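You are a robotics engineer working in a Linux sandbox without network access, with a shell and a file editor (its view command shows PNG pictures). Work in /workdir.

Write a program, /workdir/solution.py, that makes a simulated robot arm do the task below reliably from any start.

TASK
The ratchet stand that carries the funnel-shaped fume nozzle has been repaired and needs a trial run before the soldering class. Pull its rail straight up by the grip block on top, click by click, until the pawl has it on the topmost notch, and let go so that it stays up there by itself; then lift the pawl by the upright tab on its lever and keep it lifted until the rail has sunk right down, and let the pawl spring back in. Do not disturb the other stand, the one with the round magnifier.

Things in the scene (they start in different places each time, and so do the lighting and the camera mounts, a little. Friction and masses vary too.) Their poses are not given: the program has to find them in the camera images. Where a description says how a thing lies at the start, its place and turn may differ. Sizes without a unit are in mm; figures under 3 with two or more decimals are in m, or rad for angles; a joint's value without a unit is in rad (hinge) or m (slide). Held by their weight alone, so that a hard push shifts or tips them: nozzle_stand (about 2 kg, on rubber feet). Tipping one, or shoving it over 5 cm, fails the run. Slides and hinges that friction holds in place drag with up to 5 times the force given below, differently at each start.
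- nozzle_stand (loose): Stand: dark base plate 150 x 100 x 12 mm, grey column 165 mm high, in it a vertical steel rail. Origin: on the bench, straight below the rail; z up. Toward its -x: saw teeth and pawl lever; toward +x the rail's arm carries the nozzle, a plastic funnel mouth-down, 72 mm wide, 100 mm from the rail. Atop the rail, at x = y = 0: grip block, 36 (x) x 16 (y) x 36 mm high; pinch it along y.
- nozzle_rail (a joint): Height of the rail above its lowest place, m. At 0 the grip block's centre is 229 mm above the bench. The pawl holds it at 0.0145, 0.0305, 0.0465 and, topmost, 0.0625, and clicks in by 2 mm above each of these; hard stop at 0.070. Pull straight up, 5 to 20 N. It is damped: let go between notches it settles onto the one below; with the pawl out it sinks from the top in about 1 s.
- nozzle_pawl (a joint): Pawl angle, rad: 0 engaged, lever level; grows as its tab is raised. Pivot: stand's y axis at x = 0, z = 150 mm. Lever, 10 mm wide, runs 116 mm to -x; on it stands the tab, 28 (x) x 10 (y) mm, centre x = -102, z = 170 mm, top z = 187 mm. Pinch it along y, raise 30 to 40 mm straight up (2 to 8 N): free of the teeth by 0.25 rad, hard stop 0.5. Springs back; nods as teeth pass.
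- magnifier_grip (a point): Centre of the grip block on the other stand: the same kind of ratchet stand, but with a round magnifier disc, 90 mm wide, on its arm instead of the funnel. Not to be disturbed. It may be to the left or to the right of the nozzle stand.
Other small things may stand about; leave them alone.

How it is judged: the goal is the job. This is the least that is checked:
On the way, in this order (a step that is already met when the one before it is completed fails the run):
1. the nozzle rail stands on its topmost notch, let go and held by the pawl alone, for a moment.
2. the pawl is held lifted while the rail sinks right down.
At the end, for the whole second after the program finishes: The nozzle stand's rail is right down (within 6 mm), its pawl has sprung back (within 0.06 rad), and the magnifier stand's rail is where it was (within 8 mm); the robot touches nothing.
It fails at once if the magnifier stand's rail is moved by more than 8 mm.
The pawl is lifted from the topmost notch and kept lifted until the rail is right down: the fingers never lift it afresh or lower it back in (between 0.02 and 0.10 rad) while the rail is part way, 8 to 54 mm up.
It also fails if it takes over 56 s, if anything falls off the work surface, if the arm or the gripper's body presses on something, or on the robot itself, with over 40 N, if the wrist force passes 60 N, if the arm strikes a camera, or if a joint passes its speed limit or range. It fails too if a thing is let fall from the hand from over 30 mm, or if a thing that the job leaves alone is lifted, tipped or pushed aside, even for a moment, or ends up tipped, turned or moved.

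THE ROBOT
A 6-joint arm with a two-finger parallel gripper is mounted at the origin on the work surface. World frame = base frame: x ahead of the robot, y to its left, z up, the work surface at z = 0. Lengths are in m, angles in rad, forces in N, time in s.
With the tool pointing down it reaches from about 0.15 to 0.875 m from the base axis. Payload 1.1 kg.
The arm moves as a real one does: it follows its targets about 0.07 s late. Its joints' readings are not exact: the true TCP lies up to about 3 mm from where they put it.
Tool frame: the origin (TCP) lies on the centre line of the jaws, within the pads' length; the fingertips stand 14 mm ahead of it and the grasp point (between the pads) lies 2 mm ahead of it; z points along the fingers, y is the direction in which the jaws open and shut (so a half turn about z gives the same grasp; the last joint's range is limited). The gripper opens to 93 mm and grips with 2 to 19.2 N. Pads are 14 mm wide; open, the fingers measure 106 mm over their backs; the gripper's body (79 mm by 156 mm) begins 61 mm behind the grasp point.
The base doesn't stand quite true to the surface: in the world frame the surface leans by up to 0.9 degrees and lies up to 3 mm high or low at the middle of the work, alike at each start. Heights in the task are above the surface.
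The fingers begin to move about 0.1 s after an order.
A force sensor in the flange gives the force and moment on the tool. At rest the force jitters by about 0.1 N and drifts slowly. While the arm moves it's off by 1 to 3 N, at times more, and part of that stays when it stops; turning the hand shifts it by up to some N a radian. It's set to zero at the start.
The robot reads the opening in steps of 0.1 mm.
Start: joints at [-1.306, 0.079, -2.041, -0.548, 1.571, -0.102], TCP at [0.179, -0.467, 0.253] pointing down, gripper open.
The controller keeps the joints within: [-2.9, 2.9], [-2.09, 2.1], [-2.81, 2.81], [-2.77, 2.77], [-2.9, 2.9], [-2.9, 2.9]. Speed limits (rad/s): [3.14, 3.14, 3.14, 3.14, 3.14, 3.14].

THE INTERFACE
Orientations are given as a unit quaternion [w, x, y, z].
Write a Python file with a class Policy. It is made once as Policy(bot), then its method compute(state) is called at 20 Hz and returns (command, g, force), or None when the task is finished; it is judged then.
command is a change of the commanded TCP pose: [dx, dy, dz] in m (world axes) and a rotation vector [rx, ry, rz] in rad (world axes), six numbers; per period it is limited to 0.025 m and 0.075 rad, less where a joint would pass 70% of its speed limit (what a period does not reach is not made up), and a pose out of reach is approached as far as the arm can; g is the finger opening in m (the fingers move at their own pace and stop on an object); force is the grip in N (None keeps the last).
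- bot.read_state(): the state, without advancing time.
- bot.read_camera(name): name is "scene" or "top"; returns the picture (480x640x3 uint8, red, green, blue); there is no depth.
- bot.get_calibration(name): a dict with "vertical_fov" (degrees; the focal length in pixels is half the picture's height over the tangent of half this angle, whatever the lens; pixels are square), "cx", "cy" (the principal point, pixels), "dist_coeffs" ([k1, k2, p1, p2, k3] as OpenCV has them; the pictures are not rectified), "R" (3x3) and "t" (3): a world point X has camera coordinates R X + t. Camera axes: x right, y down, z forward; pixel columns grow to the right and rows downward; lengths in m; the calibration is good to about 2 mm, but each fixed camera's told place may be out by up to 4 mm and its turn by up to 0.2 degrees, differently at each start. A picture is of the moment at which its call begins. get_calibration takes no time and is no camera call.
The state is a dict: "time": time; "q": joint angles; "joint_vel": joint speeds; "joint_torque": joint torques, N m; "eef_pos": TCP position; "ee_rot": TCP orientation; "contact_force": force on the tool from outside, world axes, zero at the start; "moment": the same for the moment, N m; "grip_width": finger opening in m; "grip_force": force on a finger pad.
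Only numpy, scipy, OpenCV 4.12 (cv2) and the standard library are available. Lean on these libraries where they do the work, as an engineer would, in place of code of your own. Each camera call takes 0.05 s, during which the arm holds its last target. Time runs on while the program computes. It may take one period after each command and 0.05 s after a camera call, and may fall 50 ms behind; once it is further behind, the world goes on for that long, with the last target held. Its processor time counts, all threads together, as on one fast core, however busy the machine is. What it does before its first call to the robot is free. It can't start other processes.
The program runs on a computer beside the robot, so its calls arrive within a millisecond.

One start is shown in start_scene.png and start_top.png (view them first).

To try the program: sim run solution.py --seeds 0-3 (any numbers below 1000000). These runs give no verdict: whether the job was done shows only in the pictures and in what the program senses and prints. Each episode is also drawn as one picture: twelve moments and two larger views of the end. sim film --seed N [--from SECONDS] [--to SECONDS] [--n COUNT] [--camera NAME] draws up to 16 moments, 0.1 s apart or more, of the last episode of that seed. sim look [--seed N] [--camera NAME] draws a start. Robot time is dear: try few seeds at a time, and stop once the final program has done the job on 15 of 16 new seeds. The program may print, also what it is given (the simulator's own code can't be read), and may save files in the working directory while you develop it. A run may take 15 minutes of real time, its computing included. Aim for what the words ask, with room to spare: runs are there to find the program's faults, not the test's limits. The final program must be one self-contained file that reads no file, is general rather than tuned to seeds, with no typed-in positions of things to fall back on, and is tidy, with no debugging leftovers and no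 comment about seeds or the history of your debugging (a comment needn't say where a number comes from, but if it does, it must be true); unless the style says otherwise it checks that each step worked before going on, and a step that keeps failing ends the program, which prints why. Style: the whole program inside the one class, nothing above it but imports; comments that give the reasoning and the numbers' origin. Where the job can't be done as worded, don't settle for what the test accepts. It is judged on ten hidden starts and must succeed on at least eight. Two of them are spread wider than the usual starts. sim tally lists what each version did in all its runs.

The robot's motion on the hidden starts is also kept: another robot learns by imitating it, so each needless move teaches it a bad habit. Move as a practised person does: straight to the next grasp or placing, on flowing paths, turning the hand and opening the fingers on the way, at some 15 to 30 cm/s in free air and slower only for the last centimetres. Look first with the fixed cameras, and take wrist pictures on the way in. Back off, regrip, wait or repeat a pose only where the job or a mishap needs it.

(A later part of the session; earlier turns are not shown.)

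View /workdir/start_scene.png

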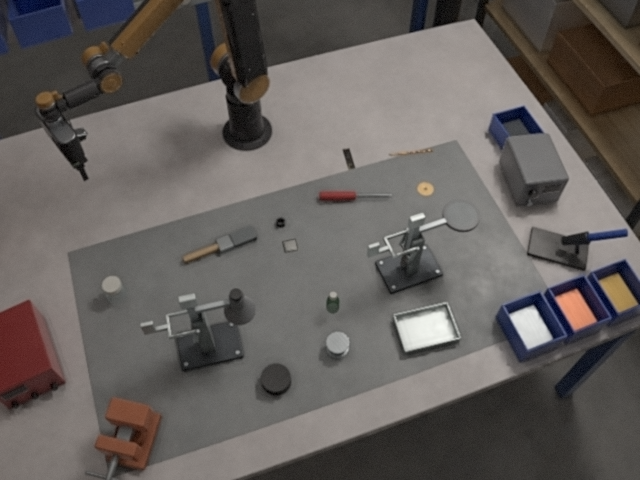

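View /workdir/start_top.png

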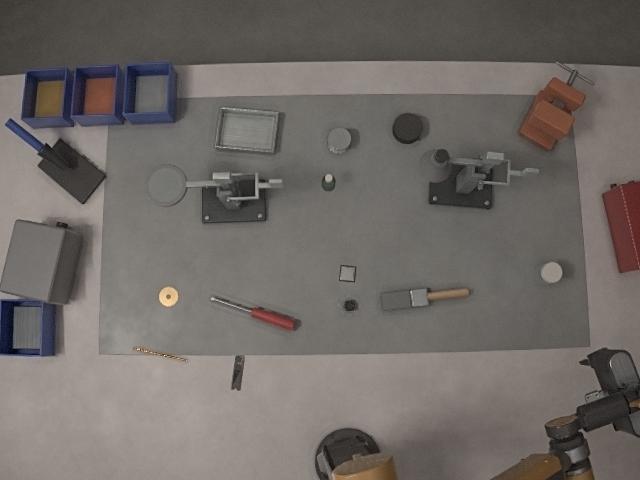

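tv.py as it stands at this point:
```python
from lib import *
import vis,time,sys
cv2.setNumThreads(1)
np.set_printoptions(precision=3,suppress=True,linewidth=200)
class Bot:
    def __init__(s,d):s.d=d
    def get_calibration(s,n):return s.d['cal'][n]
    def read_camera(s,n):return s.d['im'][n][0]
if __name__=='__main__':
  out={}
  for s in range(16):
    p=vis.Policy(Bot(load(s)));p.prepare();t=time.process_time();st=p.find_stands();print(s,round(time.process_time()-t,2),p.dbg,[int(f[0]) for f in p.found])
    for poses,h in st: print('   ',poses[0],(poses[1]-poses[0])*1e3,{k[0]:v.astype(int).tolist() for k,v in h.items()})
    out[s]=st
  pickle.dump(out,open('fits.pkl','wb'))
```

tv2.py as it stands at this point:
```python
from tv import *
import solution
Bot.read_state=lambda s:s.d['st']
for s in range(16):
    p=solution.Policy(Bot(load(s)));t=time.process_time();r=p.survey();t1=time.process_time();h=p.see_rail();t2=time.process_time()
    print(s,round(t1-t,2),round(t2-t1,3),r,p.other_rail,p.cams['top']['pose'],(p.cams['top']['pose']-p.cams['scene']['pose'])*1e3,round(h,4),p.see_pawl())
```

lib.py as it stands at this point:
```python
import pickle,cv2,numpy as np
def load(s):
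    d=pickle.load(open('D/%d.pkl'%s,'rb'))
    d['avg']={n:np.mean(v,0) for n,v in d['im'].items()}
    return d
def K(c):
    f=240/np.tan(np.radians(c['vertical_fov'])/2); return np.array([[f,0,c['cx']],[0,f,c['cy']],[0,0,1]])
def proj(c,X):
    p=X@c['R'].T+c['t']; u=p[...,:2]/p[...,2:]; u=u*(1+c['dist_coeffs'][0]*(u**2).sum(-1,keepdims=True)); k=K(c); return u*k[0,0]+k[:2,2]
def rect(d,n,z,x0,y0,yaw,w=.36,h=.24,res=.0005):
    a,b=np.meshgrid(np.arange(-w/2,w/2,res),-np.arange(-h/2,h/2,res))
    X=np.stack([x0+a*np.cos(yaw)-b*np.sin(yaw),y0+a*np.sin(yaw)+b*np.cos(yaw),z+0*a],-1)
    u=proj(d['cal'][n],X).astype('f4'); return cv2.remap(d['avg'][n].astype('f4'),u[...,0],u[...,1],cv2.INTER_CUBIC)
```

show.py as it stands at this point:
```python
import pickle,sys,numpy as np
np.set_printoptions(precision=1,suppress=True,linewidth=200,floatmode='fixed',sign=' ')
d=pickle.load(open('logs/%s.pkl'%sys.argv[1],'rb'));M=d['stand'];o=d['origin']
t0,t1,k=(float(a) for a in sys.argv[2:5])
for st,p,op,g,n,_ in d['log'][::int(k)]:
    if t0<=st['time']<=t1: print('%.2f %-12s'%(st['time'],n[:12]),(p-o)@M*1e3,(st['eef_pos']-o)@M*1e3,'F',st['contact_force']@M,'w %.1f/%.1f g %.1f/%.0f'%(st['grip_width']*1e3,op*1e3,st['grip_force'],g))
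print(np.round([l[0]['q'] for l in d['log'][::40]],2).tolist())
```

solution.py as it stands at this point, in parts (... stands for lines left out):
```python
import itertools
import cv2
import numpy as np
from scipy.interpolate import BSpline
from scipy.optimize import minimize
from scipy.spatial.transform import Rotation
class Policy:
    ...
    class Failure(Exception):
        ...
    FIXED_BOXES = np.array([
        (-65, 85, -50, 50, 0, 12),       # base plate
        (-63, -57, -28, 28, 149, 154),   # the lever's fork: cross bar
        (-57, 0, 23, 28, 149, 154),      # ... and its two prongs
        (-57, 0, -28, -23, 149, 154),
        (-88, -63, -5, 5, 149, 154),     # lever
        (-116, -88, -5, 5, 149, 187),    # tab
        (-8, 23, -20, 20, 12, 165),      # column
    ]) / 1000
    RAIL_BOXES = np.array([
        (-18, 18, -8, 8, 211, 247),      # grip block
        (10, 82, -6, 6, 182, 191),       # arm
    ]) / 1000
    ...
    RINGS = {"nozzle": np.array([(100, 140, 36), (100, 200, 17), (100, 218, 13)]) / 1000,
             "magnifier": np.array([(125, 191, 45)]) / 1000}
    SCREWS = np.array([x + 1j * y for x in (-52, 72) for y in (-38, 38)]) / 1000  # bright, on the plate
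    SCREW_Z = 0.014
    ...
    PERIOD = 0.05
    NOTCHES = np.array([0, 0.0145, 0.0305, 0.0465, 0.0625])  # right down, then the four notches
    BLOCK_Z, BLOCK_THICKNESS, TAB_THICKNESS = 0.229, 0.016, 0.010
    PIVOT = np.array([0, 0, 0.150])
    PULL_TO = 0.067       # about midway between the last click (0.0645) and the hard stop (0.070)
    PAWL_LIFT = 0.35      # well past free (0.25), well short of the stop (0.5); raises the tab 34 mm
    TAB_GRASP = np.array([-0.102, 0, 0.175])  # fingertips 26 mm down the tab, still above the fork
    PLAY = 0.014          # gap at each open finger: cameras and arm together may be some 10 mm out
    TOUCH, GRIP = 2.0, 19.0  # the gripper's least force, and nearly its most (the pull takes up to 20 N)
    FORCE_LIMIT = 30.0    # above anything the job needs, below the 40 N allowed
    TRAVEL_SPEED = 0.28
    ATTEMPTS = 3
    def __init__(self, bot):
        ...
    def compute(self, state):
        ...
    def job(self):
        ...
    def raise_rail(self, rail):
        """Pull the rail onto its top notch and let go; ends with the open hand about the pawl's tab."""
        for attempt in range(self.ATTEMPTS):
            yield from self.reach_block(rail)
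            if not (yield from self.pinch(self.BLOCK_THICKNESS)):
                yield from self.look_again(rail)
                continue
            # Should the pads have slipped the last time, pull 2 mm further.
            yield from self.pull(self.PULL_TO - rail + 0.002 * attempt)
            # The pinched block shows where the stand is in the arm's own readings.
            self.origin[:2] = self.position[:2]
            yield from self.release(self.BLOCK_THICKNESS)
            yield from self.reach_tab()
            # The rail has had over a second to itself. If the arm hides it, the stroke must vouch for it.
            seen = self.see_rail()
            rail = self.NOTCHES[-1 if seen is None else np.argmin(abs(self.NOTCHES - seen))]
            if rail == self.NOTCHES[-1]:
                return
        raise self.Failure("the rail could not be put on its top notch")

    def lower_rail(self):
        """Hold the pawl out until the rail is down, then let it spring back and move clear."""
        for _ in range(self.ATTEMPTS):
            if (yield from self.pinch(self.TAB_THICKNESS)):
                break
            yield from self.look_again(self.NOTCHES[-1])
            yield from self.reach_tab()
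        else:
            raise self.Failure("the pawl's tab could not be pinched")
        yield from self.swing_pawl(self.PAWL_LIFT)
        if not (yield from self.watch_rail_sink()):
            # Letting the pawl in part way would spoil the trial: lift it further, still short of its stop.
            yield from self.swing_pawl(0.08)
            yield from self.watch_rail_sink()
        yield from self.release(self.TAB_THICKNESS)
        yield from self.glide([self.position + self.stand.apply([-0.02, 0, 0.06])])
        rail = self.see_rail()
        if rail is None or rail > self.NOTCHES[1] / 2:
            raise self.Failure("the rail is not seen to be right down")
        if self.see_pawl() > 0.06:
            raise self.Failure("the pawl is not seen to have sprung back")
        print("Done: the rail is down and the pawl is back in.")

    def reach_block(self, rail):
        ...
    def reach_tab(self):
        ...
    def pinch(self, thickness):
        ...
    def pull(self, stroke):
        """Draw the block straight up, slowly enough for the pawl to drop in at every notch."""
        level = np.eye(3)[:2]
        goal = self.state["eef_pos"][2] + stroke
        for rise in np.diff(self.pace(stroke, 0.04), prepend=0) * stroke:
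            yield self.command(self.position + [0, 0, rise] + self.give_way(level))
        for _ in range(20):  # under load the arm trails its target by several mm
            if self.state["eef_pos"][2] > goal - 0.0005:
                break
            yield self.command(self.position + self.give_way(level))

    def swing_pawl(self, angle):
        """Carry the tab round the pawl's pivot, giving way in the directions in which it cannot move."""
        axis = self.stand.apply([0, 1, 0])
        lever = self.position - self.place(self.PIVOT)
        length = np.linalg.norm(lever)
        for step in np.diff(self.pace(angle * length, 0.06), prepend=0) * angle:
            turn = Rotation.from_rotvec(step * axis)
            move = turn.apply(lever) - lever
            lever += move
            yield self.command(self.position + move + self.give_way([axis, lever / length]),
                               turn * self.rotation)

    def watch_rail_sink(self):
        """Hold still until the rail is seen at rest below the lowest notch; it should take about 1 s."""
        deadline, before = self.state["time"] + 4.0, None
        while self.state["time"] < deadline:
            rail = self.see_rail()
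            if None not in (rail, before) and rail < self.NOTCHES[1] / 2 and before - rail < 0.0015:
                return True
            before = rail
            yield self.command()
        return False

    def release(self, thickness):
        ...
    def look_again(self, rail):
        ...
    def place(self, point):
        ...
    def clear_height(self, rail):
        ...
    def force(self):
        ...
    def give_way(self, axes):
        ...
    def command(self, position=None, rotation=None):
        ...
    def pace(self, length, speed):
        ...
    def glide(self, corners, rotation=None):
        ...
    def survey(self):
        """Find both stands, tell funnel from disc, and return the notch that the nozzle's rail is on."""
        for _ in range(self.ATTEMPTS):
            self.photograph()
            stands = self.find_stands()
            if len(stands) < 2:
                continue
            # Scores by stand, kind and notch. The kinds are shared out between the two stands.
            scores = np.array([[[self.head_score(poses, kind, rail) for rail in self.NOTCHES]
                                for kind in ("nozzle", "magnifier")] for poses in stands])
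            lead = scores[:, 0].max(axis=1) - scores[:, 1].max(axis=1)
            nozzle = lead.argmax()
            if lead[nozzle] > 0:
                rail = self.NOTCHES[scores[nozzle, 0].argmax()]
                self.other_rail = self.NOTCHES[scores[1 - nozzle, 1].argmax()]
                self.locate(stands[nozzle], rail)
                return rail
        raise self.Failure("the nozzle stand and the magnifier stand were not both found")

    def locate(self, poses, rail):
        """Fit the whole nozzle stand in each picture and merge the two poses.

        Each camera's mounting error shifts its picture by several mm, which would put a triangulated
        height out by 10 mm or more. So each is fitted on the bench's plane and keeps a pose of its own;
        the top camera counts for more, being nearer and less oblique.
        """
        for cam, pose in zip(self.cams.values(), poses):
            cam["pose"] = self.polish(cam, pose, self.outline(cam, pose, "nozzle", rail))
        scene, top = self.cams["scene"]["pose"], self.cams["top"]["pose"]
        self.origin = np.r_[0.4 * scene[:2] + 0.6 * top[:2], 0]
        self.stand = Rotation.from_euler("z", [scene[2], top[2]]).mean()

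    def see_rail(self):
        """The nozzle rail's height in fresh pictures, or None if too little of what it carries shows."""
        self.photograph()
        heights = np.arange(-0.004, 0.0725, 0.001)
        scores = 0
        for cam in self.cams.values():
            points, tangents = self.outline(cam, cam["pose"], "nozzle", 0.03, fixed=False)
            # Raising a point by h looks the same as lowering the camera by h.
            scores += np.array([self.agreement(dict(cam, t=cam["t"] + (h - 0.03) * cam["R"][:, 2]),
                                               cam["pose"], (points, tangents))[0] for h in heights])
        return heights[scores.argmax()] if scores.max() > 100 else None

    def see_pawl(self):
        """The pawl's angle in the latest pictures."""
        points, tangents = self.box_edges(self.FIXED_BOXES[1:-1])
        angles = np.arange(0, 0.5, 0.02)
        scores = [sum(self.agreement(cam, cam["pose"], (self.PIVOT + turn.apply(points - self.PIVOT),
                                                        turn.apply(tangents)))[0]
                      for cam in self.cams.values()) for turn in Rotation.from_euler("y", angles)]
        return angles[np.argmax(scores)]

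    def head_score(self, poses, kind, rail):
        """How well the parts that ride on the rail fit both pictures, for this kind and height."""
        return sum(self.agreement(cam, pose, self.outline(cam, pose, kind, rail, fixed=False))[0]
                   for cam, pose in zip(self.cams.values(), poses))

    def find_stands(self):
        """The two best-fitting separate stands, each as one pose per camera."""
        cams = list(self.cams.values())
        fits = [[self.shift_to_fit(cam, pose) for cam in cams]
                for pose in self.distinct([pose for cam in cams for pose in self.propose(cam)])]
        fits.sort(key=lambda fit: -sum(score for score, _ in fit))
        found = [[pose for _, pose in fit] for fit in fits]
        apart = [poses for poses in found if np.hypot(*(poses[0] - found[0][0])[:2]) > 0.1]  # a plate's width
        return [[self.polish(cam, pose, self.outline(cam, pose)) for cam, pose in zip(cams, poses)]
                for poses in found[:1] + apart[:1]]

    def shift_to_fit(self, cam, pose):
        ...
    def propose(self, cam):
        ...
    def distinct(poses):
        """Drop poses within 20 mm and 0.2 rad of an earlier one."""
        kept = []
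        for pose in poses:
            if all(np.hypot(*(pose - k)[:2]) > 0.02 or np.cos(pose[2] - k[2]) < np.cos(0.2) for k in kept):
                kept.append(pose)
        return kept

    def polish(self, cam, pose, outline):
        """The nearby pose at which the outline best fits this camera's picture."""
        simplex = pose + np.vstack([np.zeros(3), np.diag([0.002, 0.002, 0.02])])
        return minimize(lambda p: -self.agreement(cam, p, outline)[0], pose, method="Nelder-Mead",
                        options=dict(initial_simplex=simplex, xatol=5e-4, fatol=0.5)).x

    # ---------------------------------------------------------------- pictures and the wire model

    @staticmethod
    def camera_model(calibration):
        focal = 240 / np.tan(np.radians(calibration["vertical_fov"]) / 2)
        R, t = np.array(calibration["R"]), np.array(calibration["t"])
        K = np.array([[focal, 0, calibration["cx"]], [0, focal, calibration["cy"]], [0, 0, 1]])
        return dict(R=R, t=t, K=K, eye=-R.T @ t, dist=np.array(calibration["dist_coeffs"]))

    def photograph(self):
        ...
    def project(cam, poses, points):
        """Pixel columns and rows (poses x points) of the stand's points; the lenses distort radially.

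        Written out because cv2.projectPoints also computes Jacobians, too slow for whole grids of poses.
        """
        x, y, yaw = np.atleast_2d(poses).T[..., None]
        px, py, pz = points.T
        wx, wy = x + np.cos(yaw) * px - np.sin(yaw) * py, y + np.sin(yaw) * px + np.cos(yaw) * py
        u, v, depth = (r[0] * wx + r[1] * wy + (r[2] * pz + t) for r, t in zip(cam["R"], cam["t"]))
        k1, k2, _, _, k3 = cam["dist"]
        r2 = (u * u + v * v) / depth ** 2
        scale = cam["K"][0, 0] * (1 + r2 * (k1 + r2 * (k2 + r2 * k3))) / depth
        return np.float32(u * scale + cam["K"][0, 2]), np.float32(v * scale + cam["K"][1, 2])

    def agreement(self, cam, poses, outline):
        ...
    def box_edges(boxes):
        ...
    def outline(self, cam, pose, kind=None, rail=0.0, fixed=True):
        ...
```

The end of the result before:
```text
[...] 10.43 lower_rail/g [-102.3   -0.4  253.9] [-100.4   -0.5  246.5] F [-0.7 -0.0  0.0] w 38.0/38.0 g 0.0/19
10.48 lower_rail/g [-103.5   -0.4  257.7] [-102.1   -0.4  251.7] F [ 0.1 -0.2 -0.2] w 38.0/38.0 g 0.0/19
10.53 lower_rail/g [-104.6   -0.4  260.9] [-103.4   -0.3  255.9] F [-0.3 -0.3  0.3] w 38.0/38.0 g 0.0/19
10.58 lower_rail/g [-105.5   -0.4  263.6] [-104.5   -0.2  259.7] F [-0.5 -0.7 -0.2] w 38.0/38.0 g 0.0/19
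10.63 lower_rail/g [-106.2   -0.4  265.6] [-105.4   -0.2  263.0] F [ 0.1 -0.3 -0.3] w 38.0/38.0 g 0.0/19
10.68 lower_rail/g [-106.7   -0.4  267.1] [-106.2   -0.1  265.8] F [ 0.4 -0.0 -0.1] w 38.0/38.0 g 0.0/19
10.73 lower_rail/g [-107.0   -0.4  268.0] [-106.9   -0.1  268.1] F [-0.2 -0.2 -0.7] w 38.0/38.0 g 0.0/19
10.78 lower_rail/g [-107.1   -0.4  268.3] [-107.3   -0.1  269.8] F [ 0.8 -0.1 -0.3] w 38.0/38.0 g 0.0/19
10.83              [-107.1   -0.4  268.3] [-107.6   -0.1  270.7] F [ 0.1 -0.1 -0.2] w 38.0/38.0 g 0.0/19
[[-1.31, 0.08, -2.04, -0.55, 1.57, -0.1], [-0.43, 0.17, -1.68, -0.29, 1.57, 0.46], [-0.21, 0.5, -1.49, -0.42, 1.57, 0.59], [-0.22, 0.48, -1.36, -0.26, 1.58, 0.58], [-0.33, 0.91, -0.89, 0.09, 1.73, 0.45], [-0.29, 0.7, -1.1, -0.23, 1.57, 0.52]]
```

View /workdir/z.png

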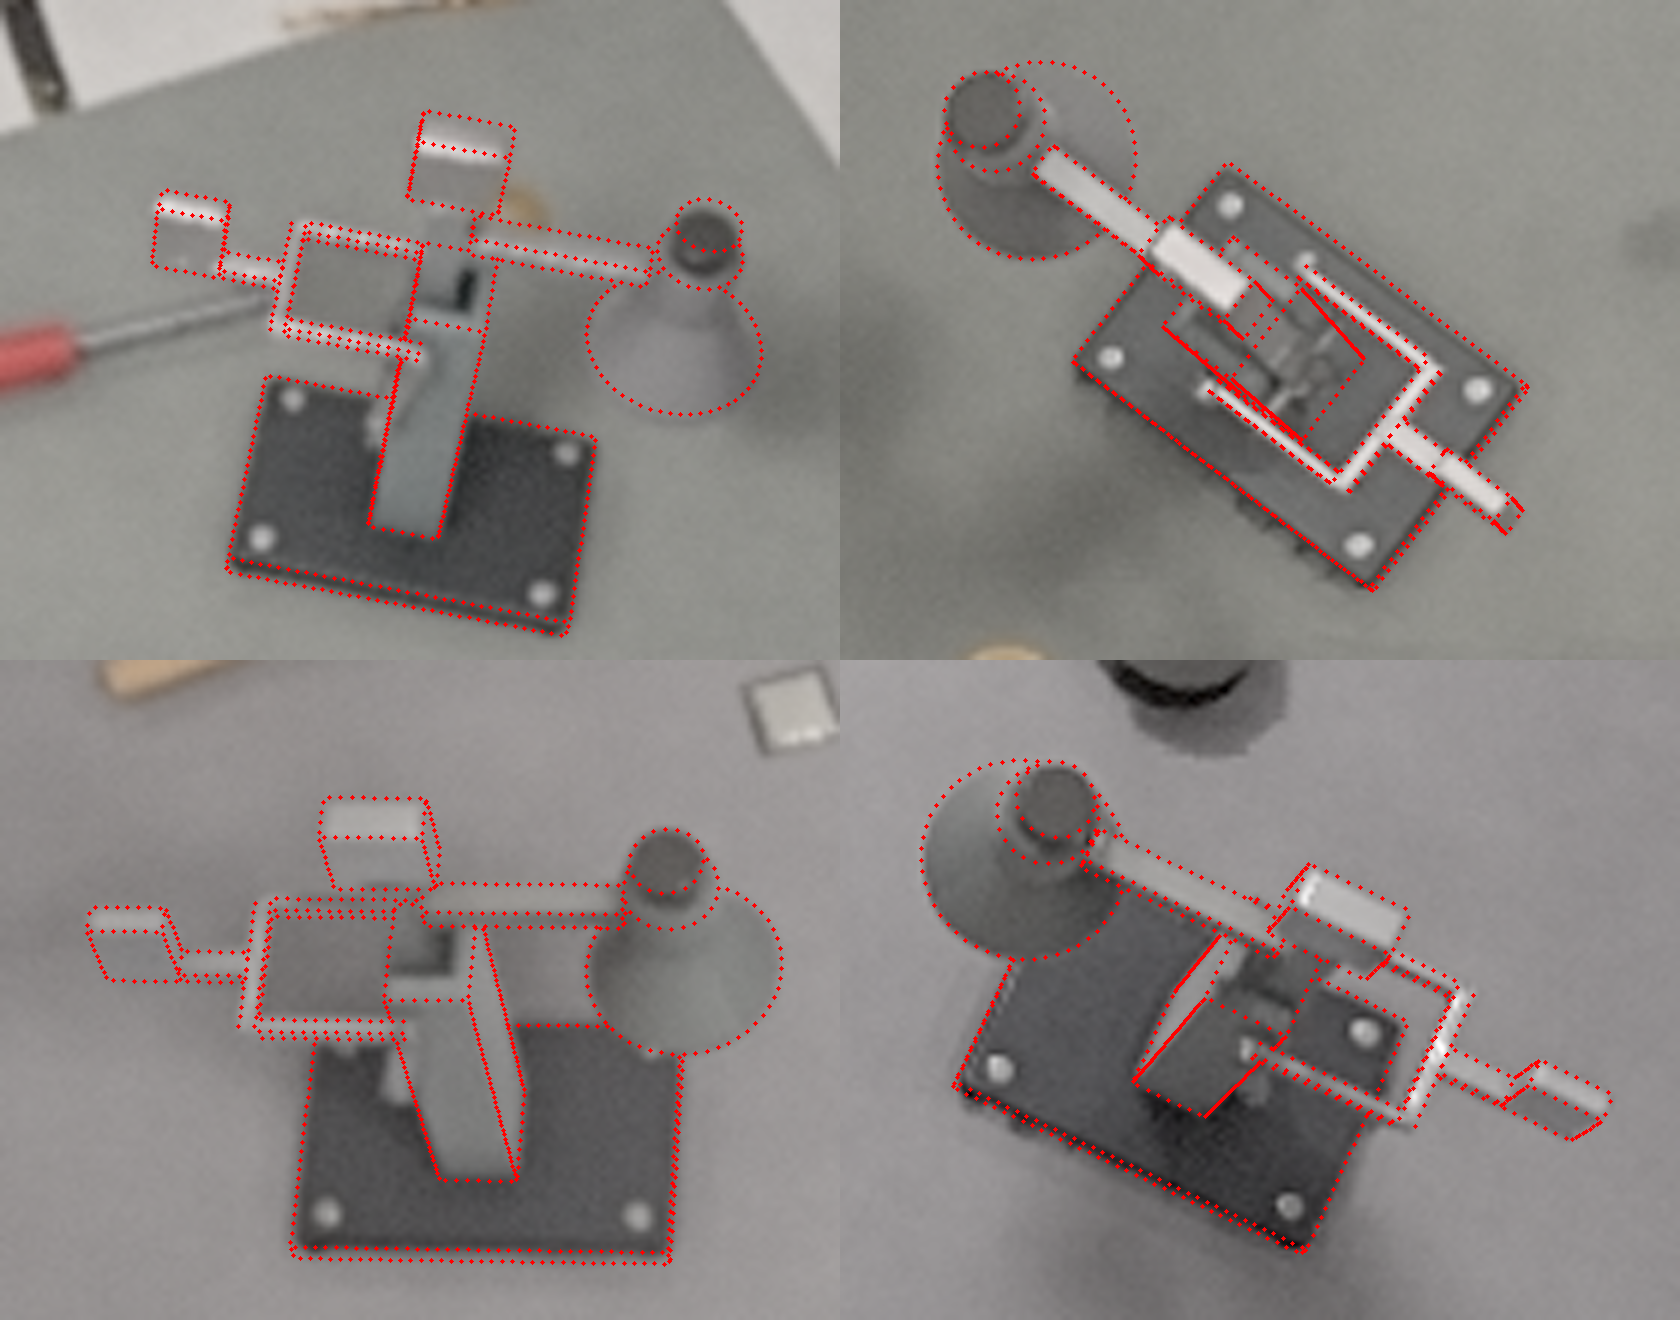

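```bash
cd /workdir; cat > tl.py <<'E'
from tv import *
import solution
from scipy.optimize import minimize
from scipy.spatial.transform import Rotation as Ro
Bot.read_state=lambda s:s.d['st']
for s in range(16):
    p=solution.Policy(Bot(load(s)));r=p.survey();h0=p.see_rail();a0=p.see_pawl();t=time.process_time()
    cams=list(p.cams.values());outs=[p.outline(c,c['pose'],'nozzle',r) for c in cams]
    def mod(c,l):
        L=Ro.from_rotvec([*l,0]).as_matrix();o=p.origin+[0,0,.13];return dict(c,R=c['R']@L,t=c['t']+c['R']@(o-L@o))
    f=lambda v:-sum(p.agreement(mod(c,v[5:]),np.r_[v[2*i:2*i+2],v[4]],o)[0] for i,(c,o) in enumerate(zip(cams,outs)))
    v=np.r_[cams[0]['pose'][:2],cams[1]['pose'][:2],(cams[0]['pose'][2]+cams[1]['pose'][2])/2,0,0]
    q=minimize(f,v,method='Nelder-Mead',options=dict(initial_simplex=v+np.vstack([np.zeros(7),np.diag([.001]*4+[.01]*3)]),xatol=5e-4,fatol=.5));t=time.process_time()-t
    for i,c in enumerate(cams): c.update(mod(c,q.x[5:]));c['pose']=np.r_[q.x[2*i:2*i+2],q.x[4]]
    print(s,round(t,2),int(f(v)),int(q.fun),(q.x-v)*1e3,'%.0f %.0f'%(h0*1e3,p.see_rail()*1e3),a0,p.see_pawl())
E
OMP_NUM_THREADS=1 python3 tl.py
```

```text
0 0.03 -1070 -1084 [-0.08   0.09  -0.398  0.206  0.902 -1.577 11.122] 14 14 0.0 0.0
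1 0.04 -968 -984 [-0.727  0.57   0.375 -0.449 -0.644  9.208 12.808] 13 13 0.04 0.02
2 0.03 -988 -991 [-0.388 -0.327  0.092 -0.005 -0.425  8.015  5.744] 16 16 0.0 0.0
3 0.03 -945 -958 [-1.011  0.181  0.503 -0.137  4.376  3.445  7.761] 15 14 0.0 0.0
4 0.02 -1057 -1063 [-0.541  0.188 -0.099 -0.063 -0.943  5.267  8.193] 14 14 0.0 0.0
5 0.03 -949 -958 [-0.784  0.15  -0.035 -0.303 -2.342  8.31   4.05 ] 15 15 0.02 0.02
6 0.03 -1014 -1020 [-0.346  0.039 -0.    -0.113  2.857 -0.109  6.088] 14 14 0.0 0.0
7 0.03 -1012 -1015 [-0.109  0.071 -0.296  0.102  1.16   4.813  5.557] 14 14 0.04 0.04
8 0.03 -995 -1005 [-0.489  0.091  0.332  0.054 -0.985  5.254  8.907] 14 14 0.0 0.0
9 0.02 -1002 -1014 [-0.741  0.384 -0.209 -0.039 -1.299  7.883  6.28 ] 15 14 0.02 0.02
10 0.03 -1123 -1125 [-0.084  0.098 -0.116  0.116  0.856  0.071  6.918] 14 14 0.0 0.0
11 0.04 -961 -977 [-1.407  0.443  0.019  0.085 -5.675  3.979  6.925] 15 15 0.02 0.0
12 0.03 -978 -980 [-0.192  0.02  -0.069  0.071 -0.296 11.617 -1.008] 14 14 0.02 0.02
13 0.02 -1025 -1027 [-0.418  0.045  0.056 -0.148  0.247  5.425  6.116] 15 14 0.02 0.02
14 0.03 -953 -955 [ 0.076 -0.202 -0.162  0.086 -0.6    3.247  7.351] 14 14 0.02 0.04
15 0.04 -926 -970 [ 1.159 -1.037 -0.444  0.362 -6.842 11.603 11.695] 8 13 0.0 0.0
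```

```bash
cd /workdir; cat > edit2.py <<'E'
s=open('solution.py').read()
def rep(a,b):
    global s
    assert s.count(a)==1,a
    s=s.replace(a,b)
a=s.index("    def locate(");b=s.index("    def see_rail")
s=s[:a]+'''    def locate(self, poses, rail):
        """Fit the whole nozzle stand, and the bench's lean, to both pictures at once.

        Each camera's mounting error shifts its picture by several mm, which would put a triangulated
        height out by 10 mm or more. So the stand is kept on the bench and has an x and y of its own in
        each camera, while yaw and lean are shared. The top camera, nearer and less oblique, counts for more.
        """
        cams = [self.cams["scene"], self.cams["top"]]
        outlines = [self.outline(cam, pose, "nozzle", rail) for cam, pose in zip(cams, poses)]

        def adopt(unknowns):
            for cam, xy in zip(cams, (unknowns[:2], unknowns[2:4])):
                cam["lean"] = unknowns[5:]
                # Leaning about mid-height keeps the unknowns nearly independent of each other.
                cam["pose"] = np.r_[xy - 0.13 * cam["lean"], unknowns[4]]
            return sum(self.agreement(cam, cam["pose"], outline)[0] for cam, outline in zip(cams, outlines))

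        adopt(self.maximise(adopt, np.r_[poses[0][:2], poses[1], 0, 0], [0.001] * 4 + [0.01] * 3))
        scene, top = (cam["pose"] for cam in cams)
        lean_x, lean_y = cams[0]["lean"]
        self.origin = np.r_[0.4 * scene[:2] + 0.6 * top[:2], 0]
        self.stand = Rotation.from_euler("zxy", [top[2], -lean_y, lean_x])

'''+s[b:]
a=s.index("    def polish(");b=s.index("    # ---------------------------------------------------------------- pictures")
s=s[:a]+'''    def polish(self, cam, pose):
        """The nearby pose at which the stand's fixed parts best fit this camera's picture."""
        outline = self.outline(cam, pose)
        return self.maximise(lambda p: self.agreement(cam, p, outline)[0], pose, [0.002, 0.002, 0.02])

    @staticmethod
    def maximise(score, start, steps):
        """Climb from start, by first steps of about a pixel, to within half a millimetre."""
        simplex = np.vstack([start, start + np.diag(steps)])
        return minimize(lambda x: -score(x), start, method="Nelder-Mead",
                        options=dict(initial_simplex=simplex, xatol=5e-4, fatol=0.5)).x

'''+s[b:]
rep("self.polish(cam, pose, self.outline(cam, pose)) for cam, pose in zip(cams, poses)]\n                for poses","self.polish(cam, pose) for cam, pose in zip(cams, poses)]\n                for poses")
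rep('dist=np.array(calibration["dist_coeffs"]))','dist=np.array(calibration["dist_coeffs"]), lean=np.zeros(2))')
rep('''        wx, wy = x + np.cos(yaw) * px - np.sin(yaw) * py, y + np.sin(yaw) * px + np.cos(yaw) * py
''','''        wx = x + np.cos(yaw) * px - np.sin(yaw) * py + cam["lean"][0] * pz
        wy = y + np.sin(yaw) * px + np.cos(yaw) * py + cam["lean"][1] * pz
''')
rep("self.origin[:2] = self.position[:2]","self.origin[:2] += (self.position - self.place([0, 0, self.position[2]]))[:2]")
rep('''            yield self.command(self.position + [0, 0, rise] + self.give_way(level))
''','''            if self.force()[2] < -20:  # the most a pull takes, and about the stand's weight: the hard stop
                return
            yield self.command(self.position + self.stand.apply([0, 0, rise]) + self.give_way(level))
''')
rep('''        """Carry the tab round the pawl's pivot, giving way in the directions in which it cannot move."""
        axis = self.stand.apply([0, 1, 0])
        lever = self.position - self.place(self.PIVOT)
        length = np.linalg.norm(lever)
        for step in np.diff(self.pace(angle * length, 0.06), prepend=0) * angle:
            turn = Rotation.from_rotvec(step * axis)
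            move = turn.apply(lever) - lever
            lever += move
            yield self.command(self.position + move + self.give_way([axis, lever / length]),
                               turn * self.rotation)
''','''        """Carry the tab up round the pawl's pivot."""
        length = np.linalg.norm(self.TAB_GRASP - self.PIVOT)
        for step in np.diff(self.pace(angle * length, 0.06), prepend=0) * angle:
            yield self.turn_with_lever(step)

    def turn_with_lever(self, angle):
        """One period's turn about the pivot, giving way in the two directions in which the tab cannot move."""
        axis, lever = self.stand.apply([0, 1, 0]), self.position - self.place(self.PIVOT)
        turn = Rotation.from_rotvec(angle * axis)
        move = turn.apply(lever) - lever + self.give_way([axis, lever / np.linalg.norm(lever)])
        return self.command(self.position + move, turn * self.rotation)
''')
rep('''            before = rail
            yield self.command()''','''            before = rail
            yield self.turn_with_lever(0)''')
rep("if self.see_pawl() > 0.06:","if self.see_pawl() > 0.11:  # 0.06 allowed, and a pixel at the tab is about 0.05")
rep("        return heights[scores.argmax()] if","        # In full view the funnel, arm and block scored over 200 in trials.\n        return heights[scores.argmax()] if")
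open('solution.py','w').write(s)
E
python3 edit2.py; OMP_NUM_THREADS=1 python3 tv2.py
(cat solution.py wrap.txt; echo "INJECT=[0,0,0]") > dev.py; sim run dev.py --seeds 11,15,20,23
cat > summ.py <<'E'
import pickle,sys,numpy as np
np.set_printoptions(precision=1,suppress=True,linewidth=200)
for k in sys.argv[1:]:
    d=pickle.load(open('logs/%s.pkl'%k,'rb'));M=d['stand'];L=d['log'];out=k
    F=np.array([l[0]['contact_force']@M for l in L]);P=np.array([l[0]['eef_pos']@M for l in L])*1e3;N=[l[4] for l in L];g=np.array([l[0]['grip_force'] for l in L])
    for a,ns in(('raise_rail/pinch',('raise_rail/pinch','raise_rail/pull','raise_rail/release')),('lower_rail/pinch',('lower_rail/pinch','lower_rail/swing_pawl','lower_rail/watch_rail_sink'))):
        i=N.index(a);t=F[i:i+4].mean(0);m=np.array([n in ns for n in N])&(g>0);j=np.flatnonzero(m)[-1]
        out+='  | Fmax %s move %s'%(abs(F[m]-t).max(0),P[j]-P[i+4])
    print(out,'qmax',abs(np.array([l[0]['q'] for l in L])).max(0))
E
python3 summ.py $(ls -t logs | head -4 | sed s/.pkl//)
```

```text
0 0.15 0.021 0.0145 0.0 [0.61  0.275 1.001] [11.931 -2.258  0.   ] 0.014 0.0
1 0.15 0.021 0.0145 0.0 [ 0.546 -0.102  2.153] [-5.38   5.902  0.   ] 0.014 0.02
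2 0.16 0.02 0.0145 0.0 [0.551 0.249 1.199] [ 4.785 -2.849  0.   ] 0.016 0.0
3 0.14 0.02 0.0145 0.0 [ 0.42  -0.148  1.493] [-1.351 -1.347  0.   ] 0.014 0.0
4 0.14 0.019 0.0145 0.0 [0.585 0.221 1.294] [ 3.439 -3.175  0.   ] 0.014 0.0
5 0.15 0.02 0.0145 0.0 [ 0.482 -0.195  1.133] [-1.949  2.167  0.   ] 0.014 0.0
6 0.15 0.02 0.0145 0.0 [0.524 0.365 1.576] [-1.712 -1.294  0.   ] 0.014 0.0
7 0.14 0.02 0.0145 0.0 [ 0.558 -0.204  1.144] [ 0.344 -1.723  0.   ] 0.014 0.04
8 0.14 0.022 0.0145 0.0 [0.476 0.24  1.587] [-5.906  2.647  0.   ] 0.015 0.0
9 0.15 0.021 0.0145 0.0 [ 0.634 -0.199  1.356] [ 3.936 -3.259  0.   ] 0.014 0.0
10 0.13 0.02 0.0145 0.0 [0.533 0.177 0.901] [-2.317 -4.123  0.   ] 0.014 0.0
11 0.17 0.02 0.0145 0.0 [0.393 0.383 1.374] [1.36  2.648 0.   ] 0.014 0.0
12 0.15 0.021 0.0145 0.0 [ 0.584 -0.264  0.95 ] [-7.974  3.584  0.   ] 0.014 0.0
13 0.14 0.019 0.0145 0.0 [ 0.503 -0.232  1.385] [0.542 0.82  0.   ] 0.014 0.02
14 0.15 0.022 0.0145 0.0 [ 0.675 -0.096  2.335] [-2.598 -0.255  0.   ] 0.014 0.02
15 0.15 0.022 0.0145 0.0 [0.498 0.293 0.947] [-1.498  0.372  0.   ] 0.013 0.0
seed 11: ran (13.44 s, 0.14 s of it while the program computed)
  peaks (forces smoothed over 0.04 s; joint_speed as a share of its limit): {'wrist_N': 11.13, 'joint_speed': 0.39}
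  printed:
    [array([0.3912, 0.3807, 1.374 ]), array([0.3927, 0.3835, 1.374 ])] 0.0145 0.0
    t=8.39 rail 62
    t=10.04 rail 35
    t=10.19 rail 25
    t=10.34 rail 14
    t=10.49 rail 4
    t=10.64 rail 0
    t=10.79 rail -1
    t=11.94 rail 0
    pawl 0.0
    Done: the rail is down and the pawl is back in.
    log 8131638
seed 15: ran (13.22 s, 0.12 s of it while the program computed)
  peaks (forces smoothed over 0.04 s; joint_speed as a share of its limit): {'wrist_N': 12.92, 'joint_speed': 0.4}
  printed:
    [array([0.4987, 0.2928, 0.9485]), array([0.4976, 0.2933, 0.9485])] 0.0145 0.0
    t=8.17 rail 59
    t=9.82 rail 31
    t=9.97 rail 19
    t=10.12 rail 10
    t=10.27 rail -1
    t=10.42 rail -3
    t=10.57 rail -2
    t=11.72 rail -3
    pawl 0.32
    Stopped: the pawl is not seen to have sprung back
    log 7258855
seed 20: ran (12.01 s, 0.11 s of it while the program computed)
  peaks (forces smoothed over 0.04 s; joint_speed as a share of its limit): {'wrist_N': 12.3, 'joint_speed': 0.21}
  printed:
    [array([ 0.5617, -0.17  ,  1.8413]), array([ 0.5582, -0.1701,  1.8413])] 0.0145 0.0
    t=6.96 rail 62
    t=8.61 rail 36
    t=8.76 rail 26
    t=8.91 rail 16
    t=9.06 rail 6
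    t=9.21 rail 1
    t=9.36 rail 1
    t=10.51 rail 0
    pawl 0.02
    Done: the rail is down and the pawl is back in.
    log 4267365
seed 23: ran (13.96 s, 0.11 s of it while the program computed)
  peaks (forces smoothed over 0.04 s; joint_speed as a share of its limit): {'wrist_N': 11.54, 'joint_speed': 0.32}
  printed:
    [array([0.5936, 0.3924, 1.3394]), array([0.5973, 0.3865, 1.3394])] 0.0145 0.0
    t=8.76 rail 61
    t=10.41 rail 37
    t=10.56 rail 28
    t=10.71 rail 20
    t=10.86 rail 11
    t=11.01 rail 1
    t=11.16 rail -1
    t=11.31 rail -1
    t=12.46 rail -1
    pawl 0.0
    Done: the rail is down and the pawl is back in.
    log 5067253
seed 11 drawn, picture: /workdir/pics/film_22_11.png
seed 15 drawn, picture: /workdir/pics/film_22_15.png
seed 20 drawn, picture: /workdir/pics/film_22_20.png
seed 23 drawn, picture: /workdir/pics/film_22_23.png
4 run
8131638  | Fmax [ 4.1  3.5 12. ] move [ 0.  -4.  53.7]  | Fmax [4.2 2.5 3.6] move [13.  -0.1 32.7] qmax [1.3 0.6 2.4 1.2 1.9 2.4]
7258855  | Fmax [ 6.2  3.6 12.9] move [ 1.3  0.5 53.9]  | Fmax [5.2 3.1 6. ] move [13.8 -0.6 31.4] qmax [1.3 0.4 2.3 1.3 1.8 2.6]
5067253  | Fmax [ 6.5  3.9 12.1] move [ 1.   3.  54.3]  | Fmax [5.4 4.2 5. ] move [13.6 -0.4 32.3] qmax [1.3 0.6 2.2 0.9 1.9 2.3]
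4267365  | Fmax [ 3.   3.9 13.1] move [ 0.3 -1.7 53.7]  | Fmax [2.3 1.9 3.1] move [14.6 -0.1 33. ] qmax [1.3 0.6 2.  0.6 1.8 0.9]
```

View /workdir/pics/film_22_15.png

```bash
cd /workdir; cat > crops.py <<'E'
from lib import *
import sys
rows=[]
for k in sys.argv[1:]:
  d=pickle.load(open('logs/%s.pkl'%k,'rb'));P=d['pics'];row=[]
  for i in (0,2,4,-4,-2,-3):
    n,t,im=P[i];m=proj(d['cal'][n],d['origin']+[0,0,.17]).astype(int)
    c=cv2.getRectSubPix(im,(130,130),tuple(map(float,m)));c=cv2.resize(c,None,fx=2.5 if len(sys.argv)>2 else 5,fy=2.5 if len(sys.argv)>2 else 5,interpolation=cv2.INTER_CUBIC)
    row.append((255*(c/255)**.7).astype('u1')[...,::-1])
  rows.append(np.hstack(row) if len(sys.argv)>2 else np.vstack([np.hstack(row[:3]),np.hstack(row[3:])]))
cv2.imwrite('z.png',np.vstack(rows))
E
python3 crops.py 7258855; python3 show.py 7258855 9.6 12 2
```

View /workdir/z.png

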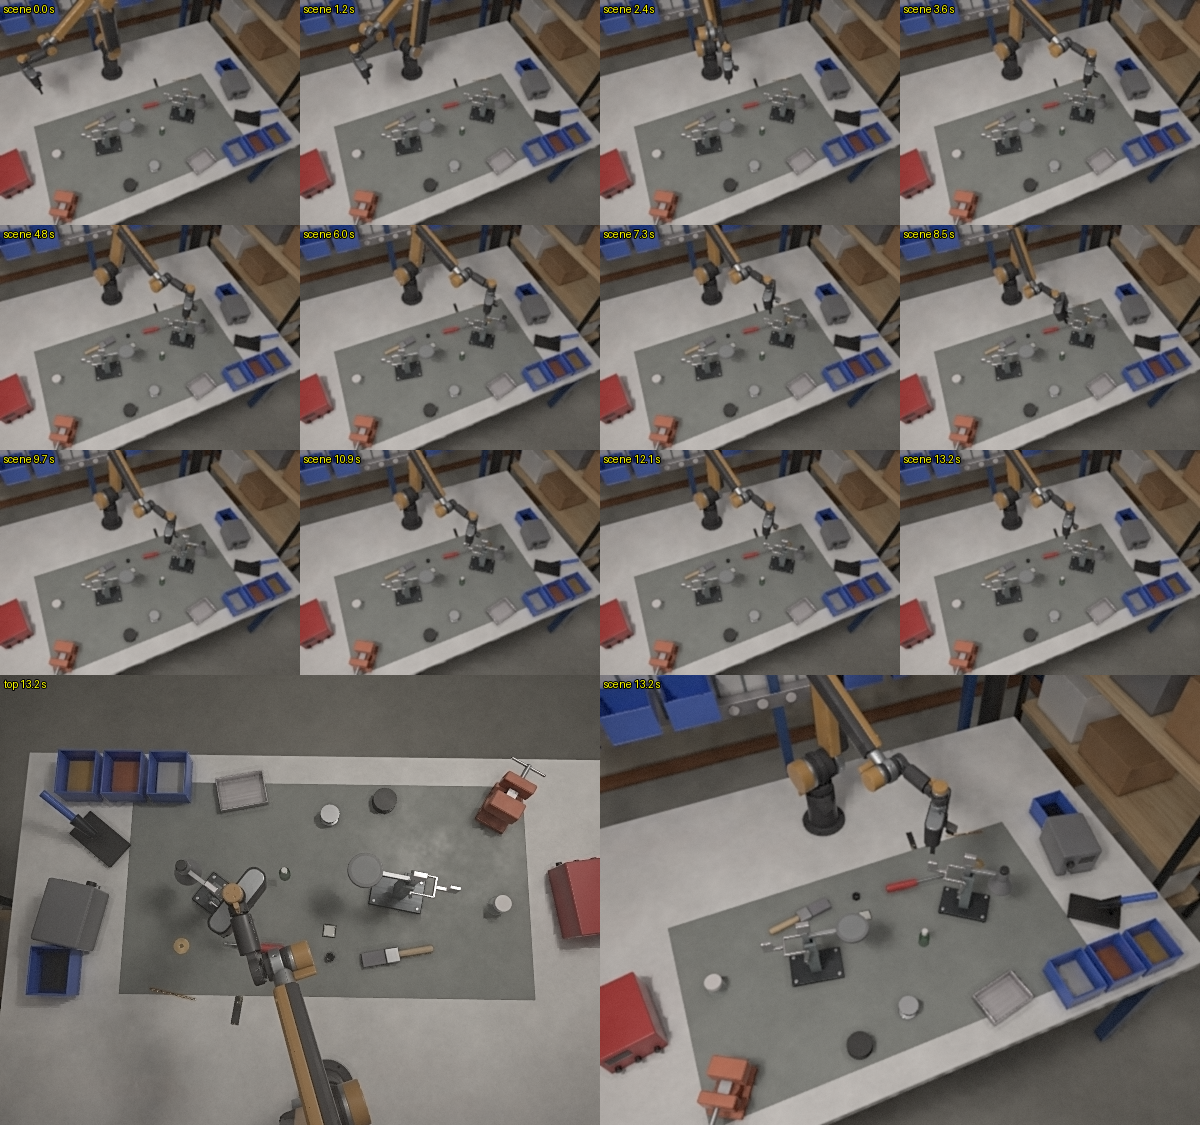

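```text
9.62 lower_rail/s [-88.8  -0.8 206.2] [-93.5  -1.0 199.5] F [-3.6 -0.9  0.4] w 9.9/0.0 g 19.0/19
9.72 lower_rail/s [-87.4  -0.8 208.2] [-90.8  -0.9 204.4] F [-0.5 -2.9 -2.7] w 9.9/0.0 g 19.0/19
9.82 lower_rail/w [-86.9  -1.0 208.2] [-89.2  -0.8 207.0] F [-0.6 -3.2 -3.1] w 9.9/0.0 g 19.0/19
10.12 lower_rail/w [-87.0  -1.0 208.3] [-88.6  -1.1 207.8] F [-4.4  0.1 -1.0] w 9.9/0.0 g 19.0/19
10.42 lower_rail/w [-87.3  -0.9 208.5] [-88.4  -1.2 208.0] F [-5.8  0.0 -0.9] w 9.9/0.0 g 18.9/19
10.72 lower_rail/r [-87.3  -0.9 208.5] [-88.4  -1.2 208.0] F [-5.5  0.0 -1.4] w 9.9/38.0 g 18.9/19
10.82 lower_rail/r [-87.3  -0.9 208.5] [-87.1  -1.1 209.0] F [-0.2 -1.2  0.4] w 16.3/38.0 g 0.0/19
10.92 lower_rail/g [-88.2  -0.9 211.3] [-86.4  -1.4 209.8] F [-0.4 -1.0  0.5] w 34.5/38.0 g 0.0/19
11.02 lower_rail/g [-91.0  -0.9 219.8] [-87.5  -0.9 211.1] F [-0.3 -0.8 -0.5] w 37.5/38.0 g 0.0/19
11.12 lower_rail/g [-95.4  -0.9 232.9] [-90.2  -0.4 218.4] F [-0.4 -0.9 -0.2] w 37.9/38.0 g 0.0/19
11.22 lower_rail/g [-99.3  -0.9 244.6] [-94.2  -0.6 231.5] F [-0.4 -0.8  0.7] w 37.9/38.0 g 0.0/19
11.32 lower_rail/g [-102.4   -0.9  254.0] [-98.0  -0.8 244.7] F [-0.6 -1.8  0.7] w 38.0/38.0 g 0.0/19
11.42 lower_rail/g [-104.8   -0.9  261.0] [-101.4   -0.9  254.6] F [-0.3 -1.8  0.3] w 38.0/38.0 g 0.0/19
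11.52 lower_rail/g [-106.4   -0.9  265.8] [-104.2   -1.0  261.7] F [-0.4 -1.5  0.5] w 38.0/38.0 g 0.0/19
11.62 lower_rail/g [-107.2   -0.9  268.1] [-106.2   -1.2  266.4] F [-0.5 -1.5  0.3] w 38.0/38.0 g 0.0/19
11.72              [-107.3   -0.9  268.5] [-107.2   -1.3  268.9] F [-1.0 -1.7  0.2] w 38.0/38.0 g 0.0/19
[[-1.31, 0.08, -2.04, -0.55, 1.57, -0.1], [-0.27, -0.4, -2.19, -0.2, 1.57, 1.53], [0.43, 0.27, -1.82, -0.51, 1.58, 2.62], [0.43, 0.22, -1.75, -0.4, 1.58, 2.63], [0.25, 0.22, -2.35, -1.26, 1.81, 2.47], [0.35, 0.16, -2.09, -0.67, 1.59, 2.54]]
```

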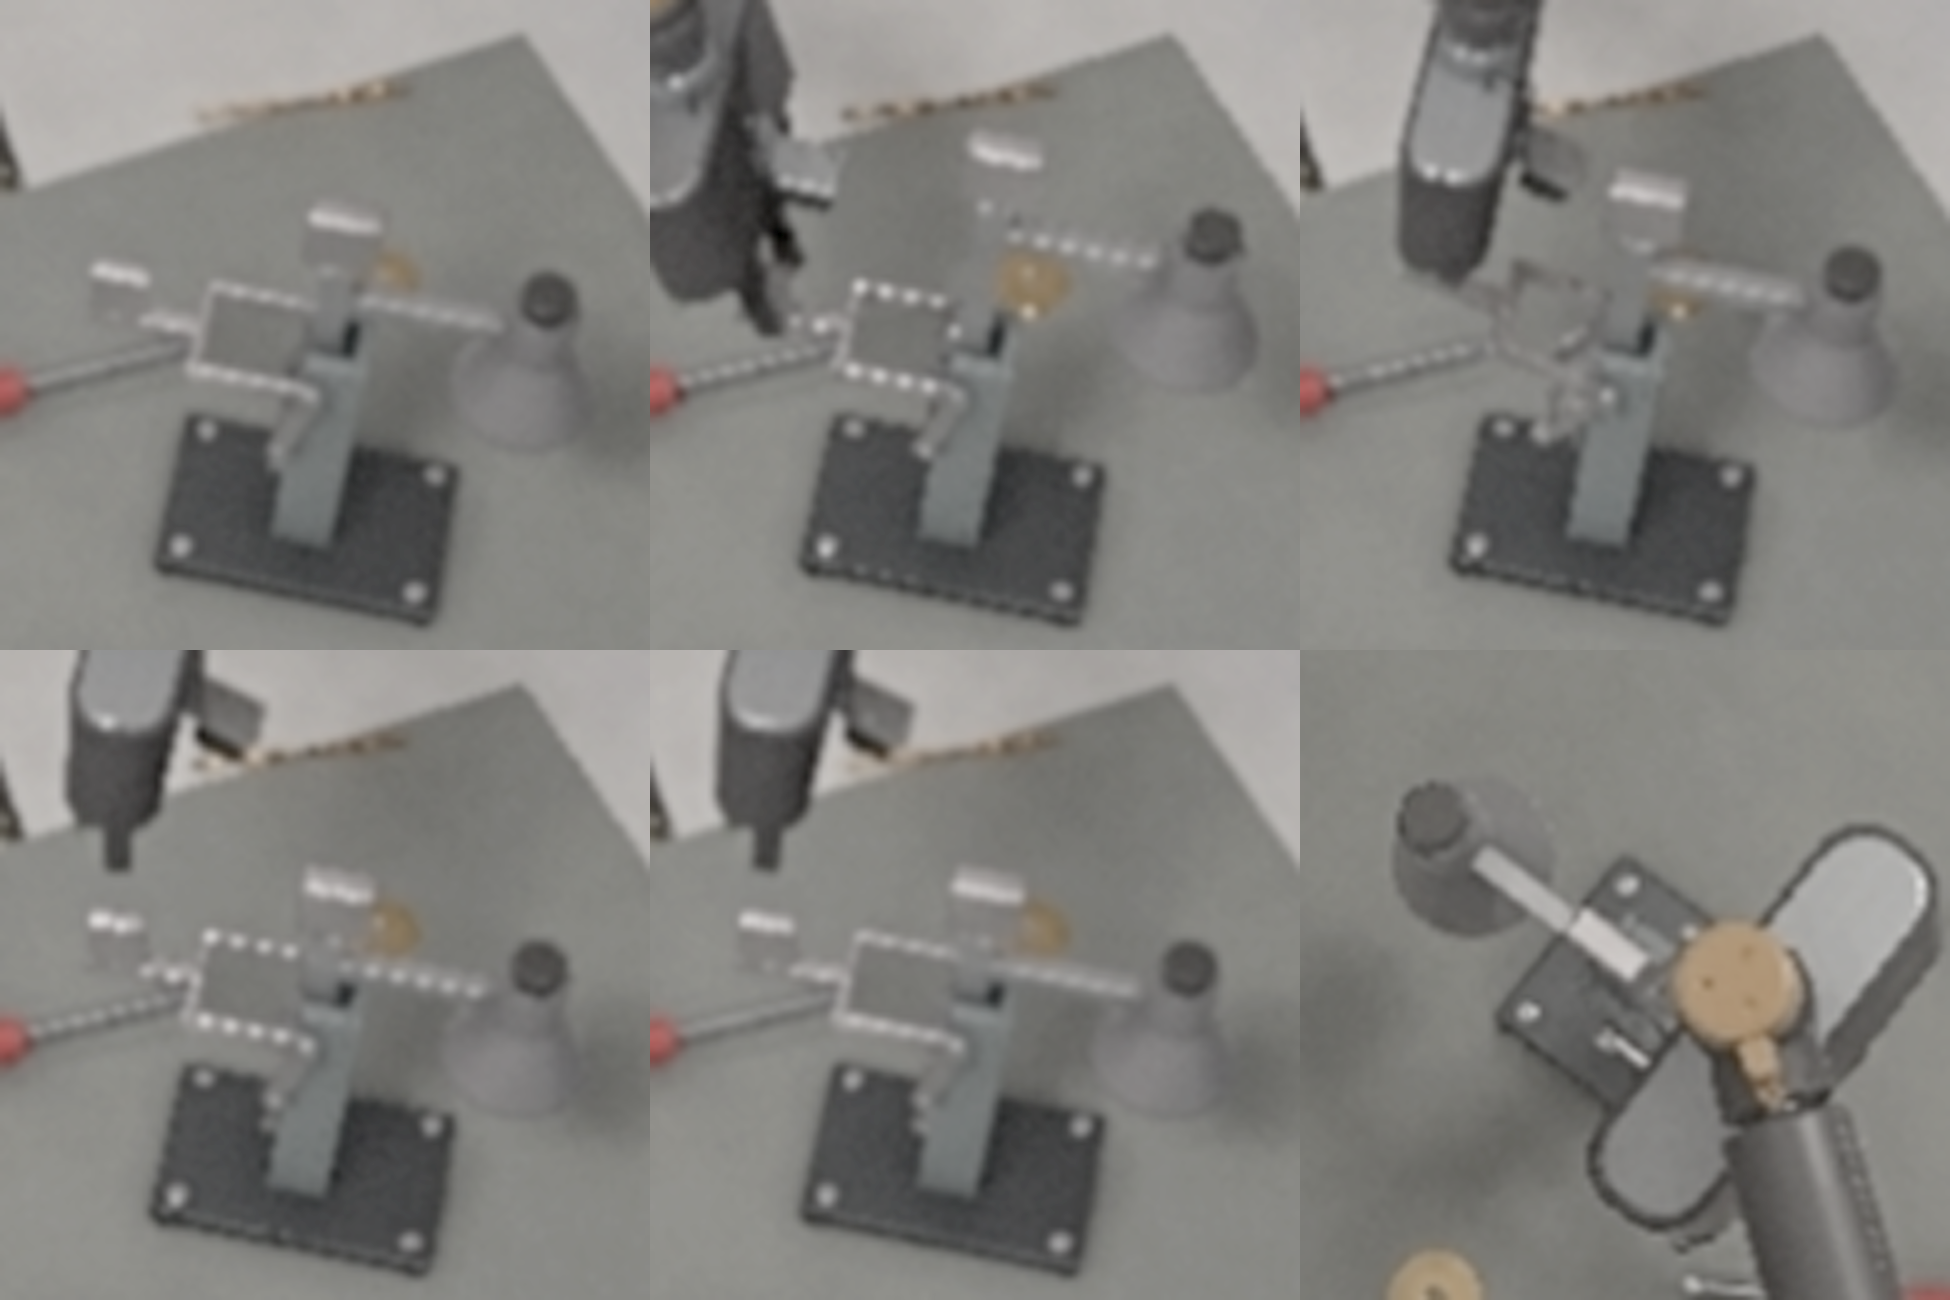

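```bash
cd /workdir; cat > tp.py <<'E'
from tv import *
import solution,glob
from scipy.spatial.transform import Rotation
np.set_printoptions(precision=0,linewidth=250)
for f in sorted(glob.glob('logs/*.pkl')):
    d=pickle.load(open(f,'rb'));P=d['pics']
    if '5725890' in f: continue
    class B:
        i=0
        get_calibration=lambda s,n:d['cal'][n]
        read_state=lambda s:d['log'][0][0]
        def read_camera(s,n):s.i+=1;return P[s.i-1][2]
    b=B();p=solution.Policy(b);p.survey()
    for i in(len(P)-6,len(P)-4):
        b.i=i;p.photograph();pts,tg=p.box_edges(p.FIXED_BOXES[1:-1]);A=np.arange(0,.5,.04)
        print(f,i,*[np.array([p.agreement(c,c['pose'],(p.PIVOT+t.apply(pts-p.PIVOT),t.apply(tg)))[0] for t in Rotation.from_euler('y',A)]).astype(int) for c in p.cams.values()])
E
python3 tp.py
```

```text
logs/4267365.pkl 14 [21 25 27 26 24 23 29 37 37 31 27 25 22] [ 93  98 106 115 124 132 138 141 142 137 131 123 112]
logs/4267365.pkl 16 [173 182 172 155 142 119  97  89  91  82  59  32  16] [186 181 173 163 151 143 136 132 130 126 122 117 108]
logs/4553795.pkl 12 [-4 -4 -2 -3  0  4 12 21 31 27 30 25 14] [ 84  86  88  92  96 100 102 103 101  95  89  82  75]
logs/4553795.pkl 14 [72 66 55 43 30 24 26 23 16  9  6  8 10] [189 207 211 200 182 162 143 126 112 102  99 102 106]
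logs/5067253.pkl 16 [11 11  8  7 11 13 18 20 19 21 22 18  9] [ -9 -11 -14 -14 -19 -21 -22 -18 -20 -22 -24 -22 -22]
logs/5067253.pkl 18 [134 122 105  93  93  84  71  55  46  39  31  33  32] [  0   0   0  -1  -3  -7 -10 -11 -10 -12 -13 -14 -11]
logs/7258855.pkl 14 [-1  5 10 16 20 23 26 33 39 34 28 27 18] [-18 -16 -18 -19 -15  -8  -2  -2  -7  -5  -5   0   6]
logs/7258855.pkl 16 [58 44 41 42 45 47 45 43 43 35 26 21 19] [ 0  6  9 10  8  5  9 13 19 23 19 16 17]
logs/8131638.pkl 14 [-2  3  3  5  6  9 11  9  4  0 -2 -2 -4] [-5  0  6  7  4  3  4  9 10 13 20 15 14]
logs/8131638.pkl 16 [86 77 66 56 60 63 53 44 31 20 15  9  6] [-5 -6 -6 -1 -3  5  7  4  6  2  1  5 12]
```

```bash
cd /workdir; cat > edit3.py <<'E'
s=open('solution.py').read()
def rep(a,b):
    global s
    assert s.count(a)==1,a
    s=s.replace(a,b)
a=s.index("    def see_pawl(");b=s.index("    def head_score")
s=s[:a]+'''    def lever_score(self):
        """How well a level lever fits the latest scene picture (the hand often hides it from the top)."""
        cam = self.cams["scene"]
        return self.agreement(cam, cam["pose"], self.box_edges(self.FIXED_BOXES[1:-1]))[0]

'''+s[b:]
rep("        if self.see_pawl() > 0.11:  # 0.06 allowed, and a pixel at the tab is about 0.05\n","        if self.lever_score() < self.level_lever / 3:  # a lifted lever scored about a tenth in trials\n")
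rep("                self.locate(stands[nozzle], rail)\n","                self.locate(stands[nozzle], rail)\n                self.level_lever = self.lever_score()\n")
open('solution.py','w').write(s)
s=open('wrap.txt').read()
rep("""    def see_pawl(s):
        r=Base.see_pawl(s); print('pawl', r); return r
""","""    def lever_score(s):
        r=Base.lever_score(s); print('lever', int(r)); return r
""")
open('wrap.txt','w').write(s)
E
python3 edit3.py
(cat solution.py wrap.txt; cat <<'E'
    short=True
    def pull(s,stroke):
        cut=0.008*s.short; s.short=False
        yield from Base.pull(s,stroke-cut)
INJECT=[-0.032,0,0]
E
) > dev.py; sim run dev.py --seeds 3
```

```text
seed 3: ran (20.62 s, 0.12 s of it while the program computed)
  peaks (forces smoothed over 0.04 s; joint_speed as a share of its limit): {'wrist_N': 11.21, 'joint_speed': 0.3}
  printed:
    lever 123
    [array([ 0.4209, -0.1469,  1.4946]), array([ 0.4197, -0.1481,  1.4946])] 0.0145 0.0
    t=10.12 rail 48
    t=15.52 rail 66
    t=17.22 rail 11
    t=17.37 rail 2
    t=17.52 rail 19
    t=17.67 rail 9
    t=17.82 rail 5
    t=17.97 rail 5
    t=19.12 rail 5
    lever 90
    Done: the rail is down and the pawl is back in.
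    log 7143216
seed 3 drawn, picture: /workdir/pics/film_23_3.png
1 run
```

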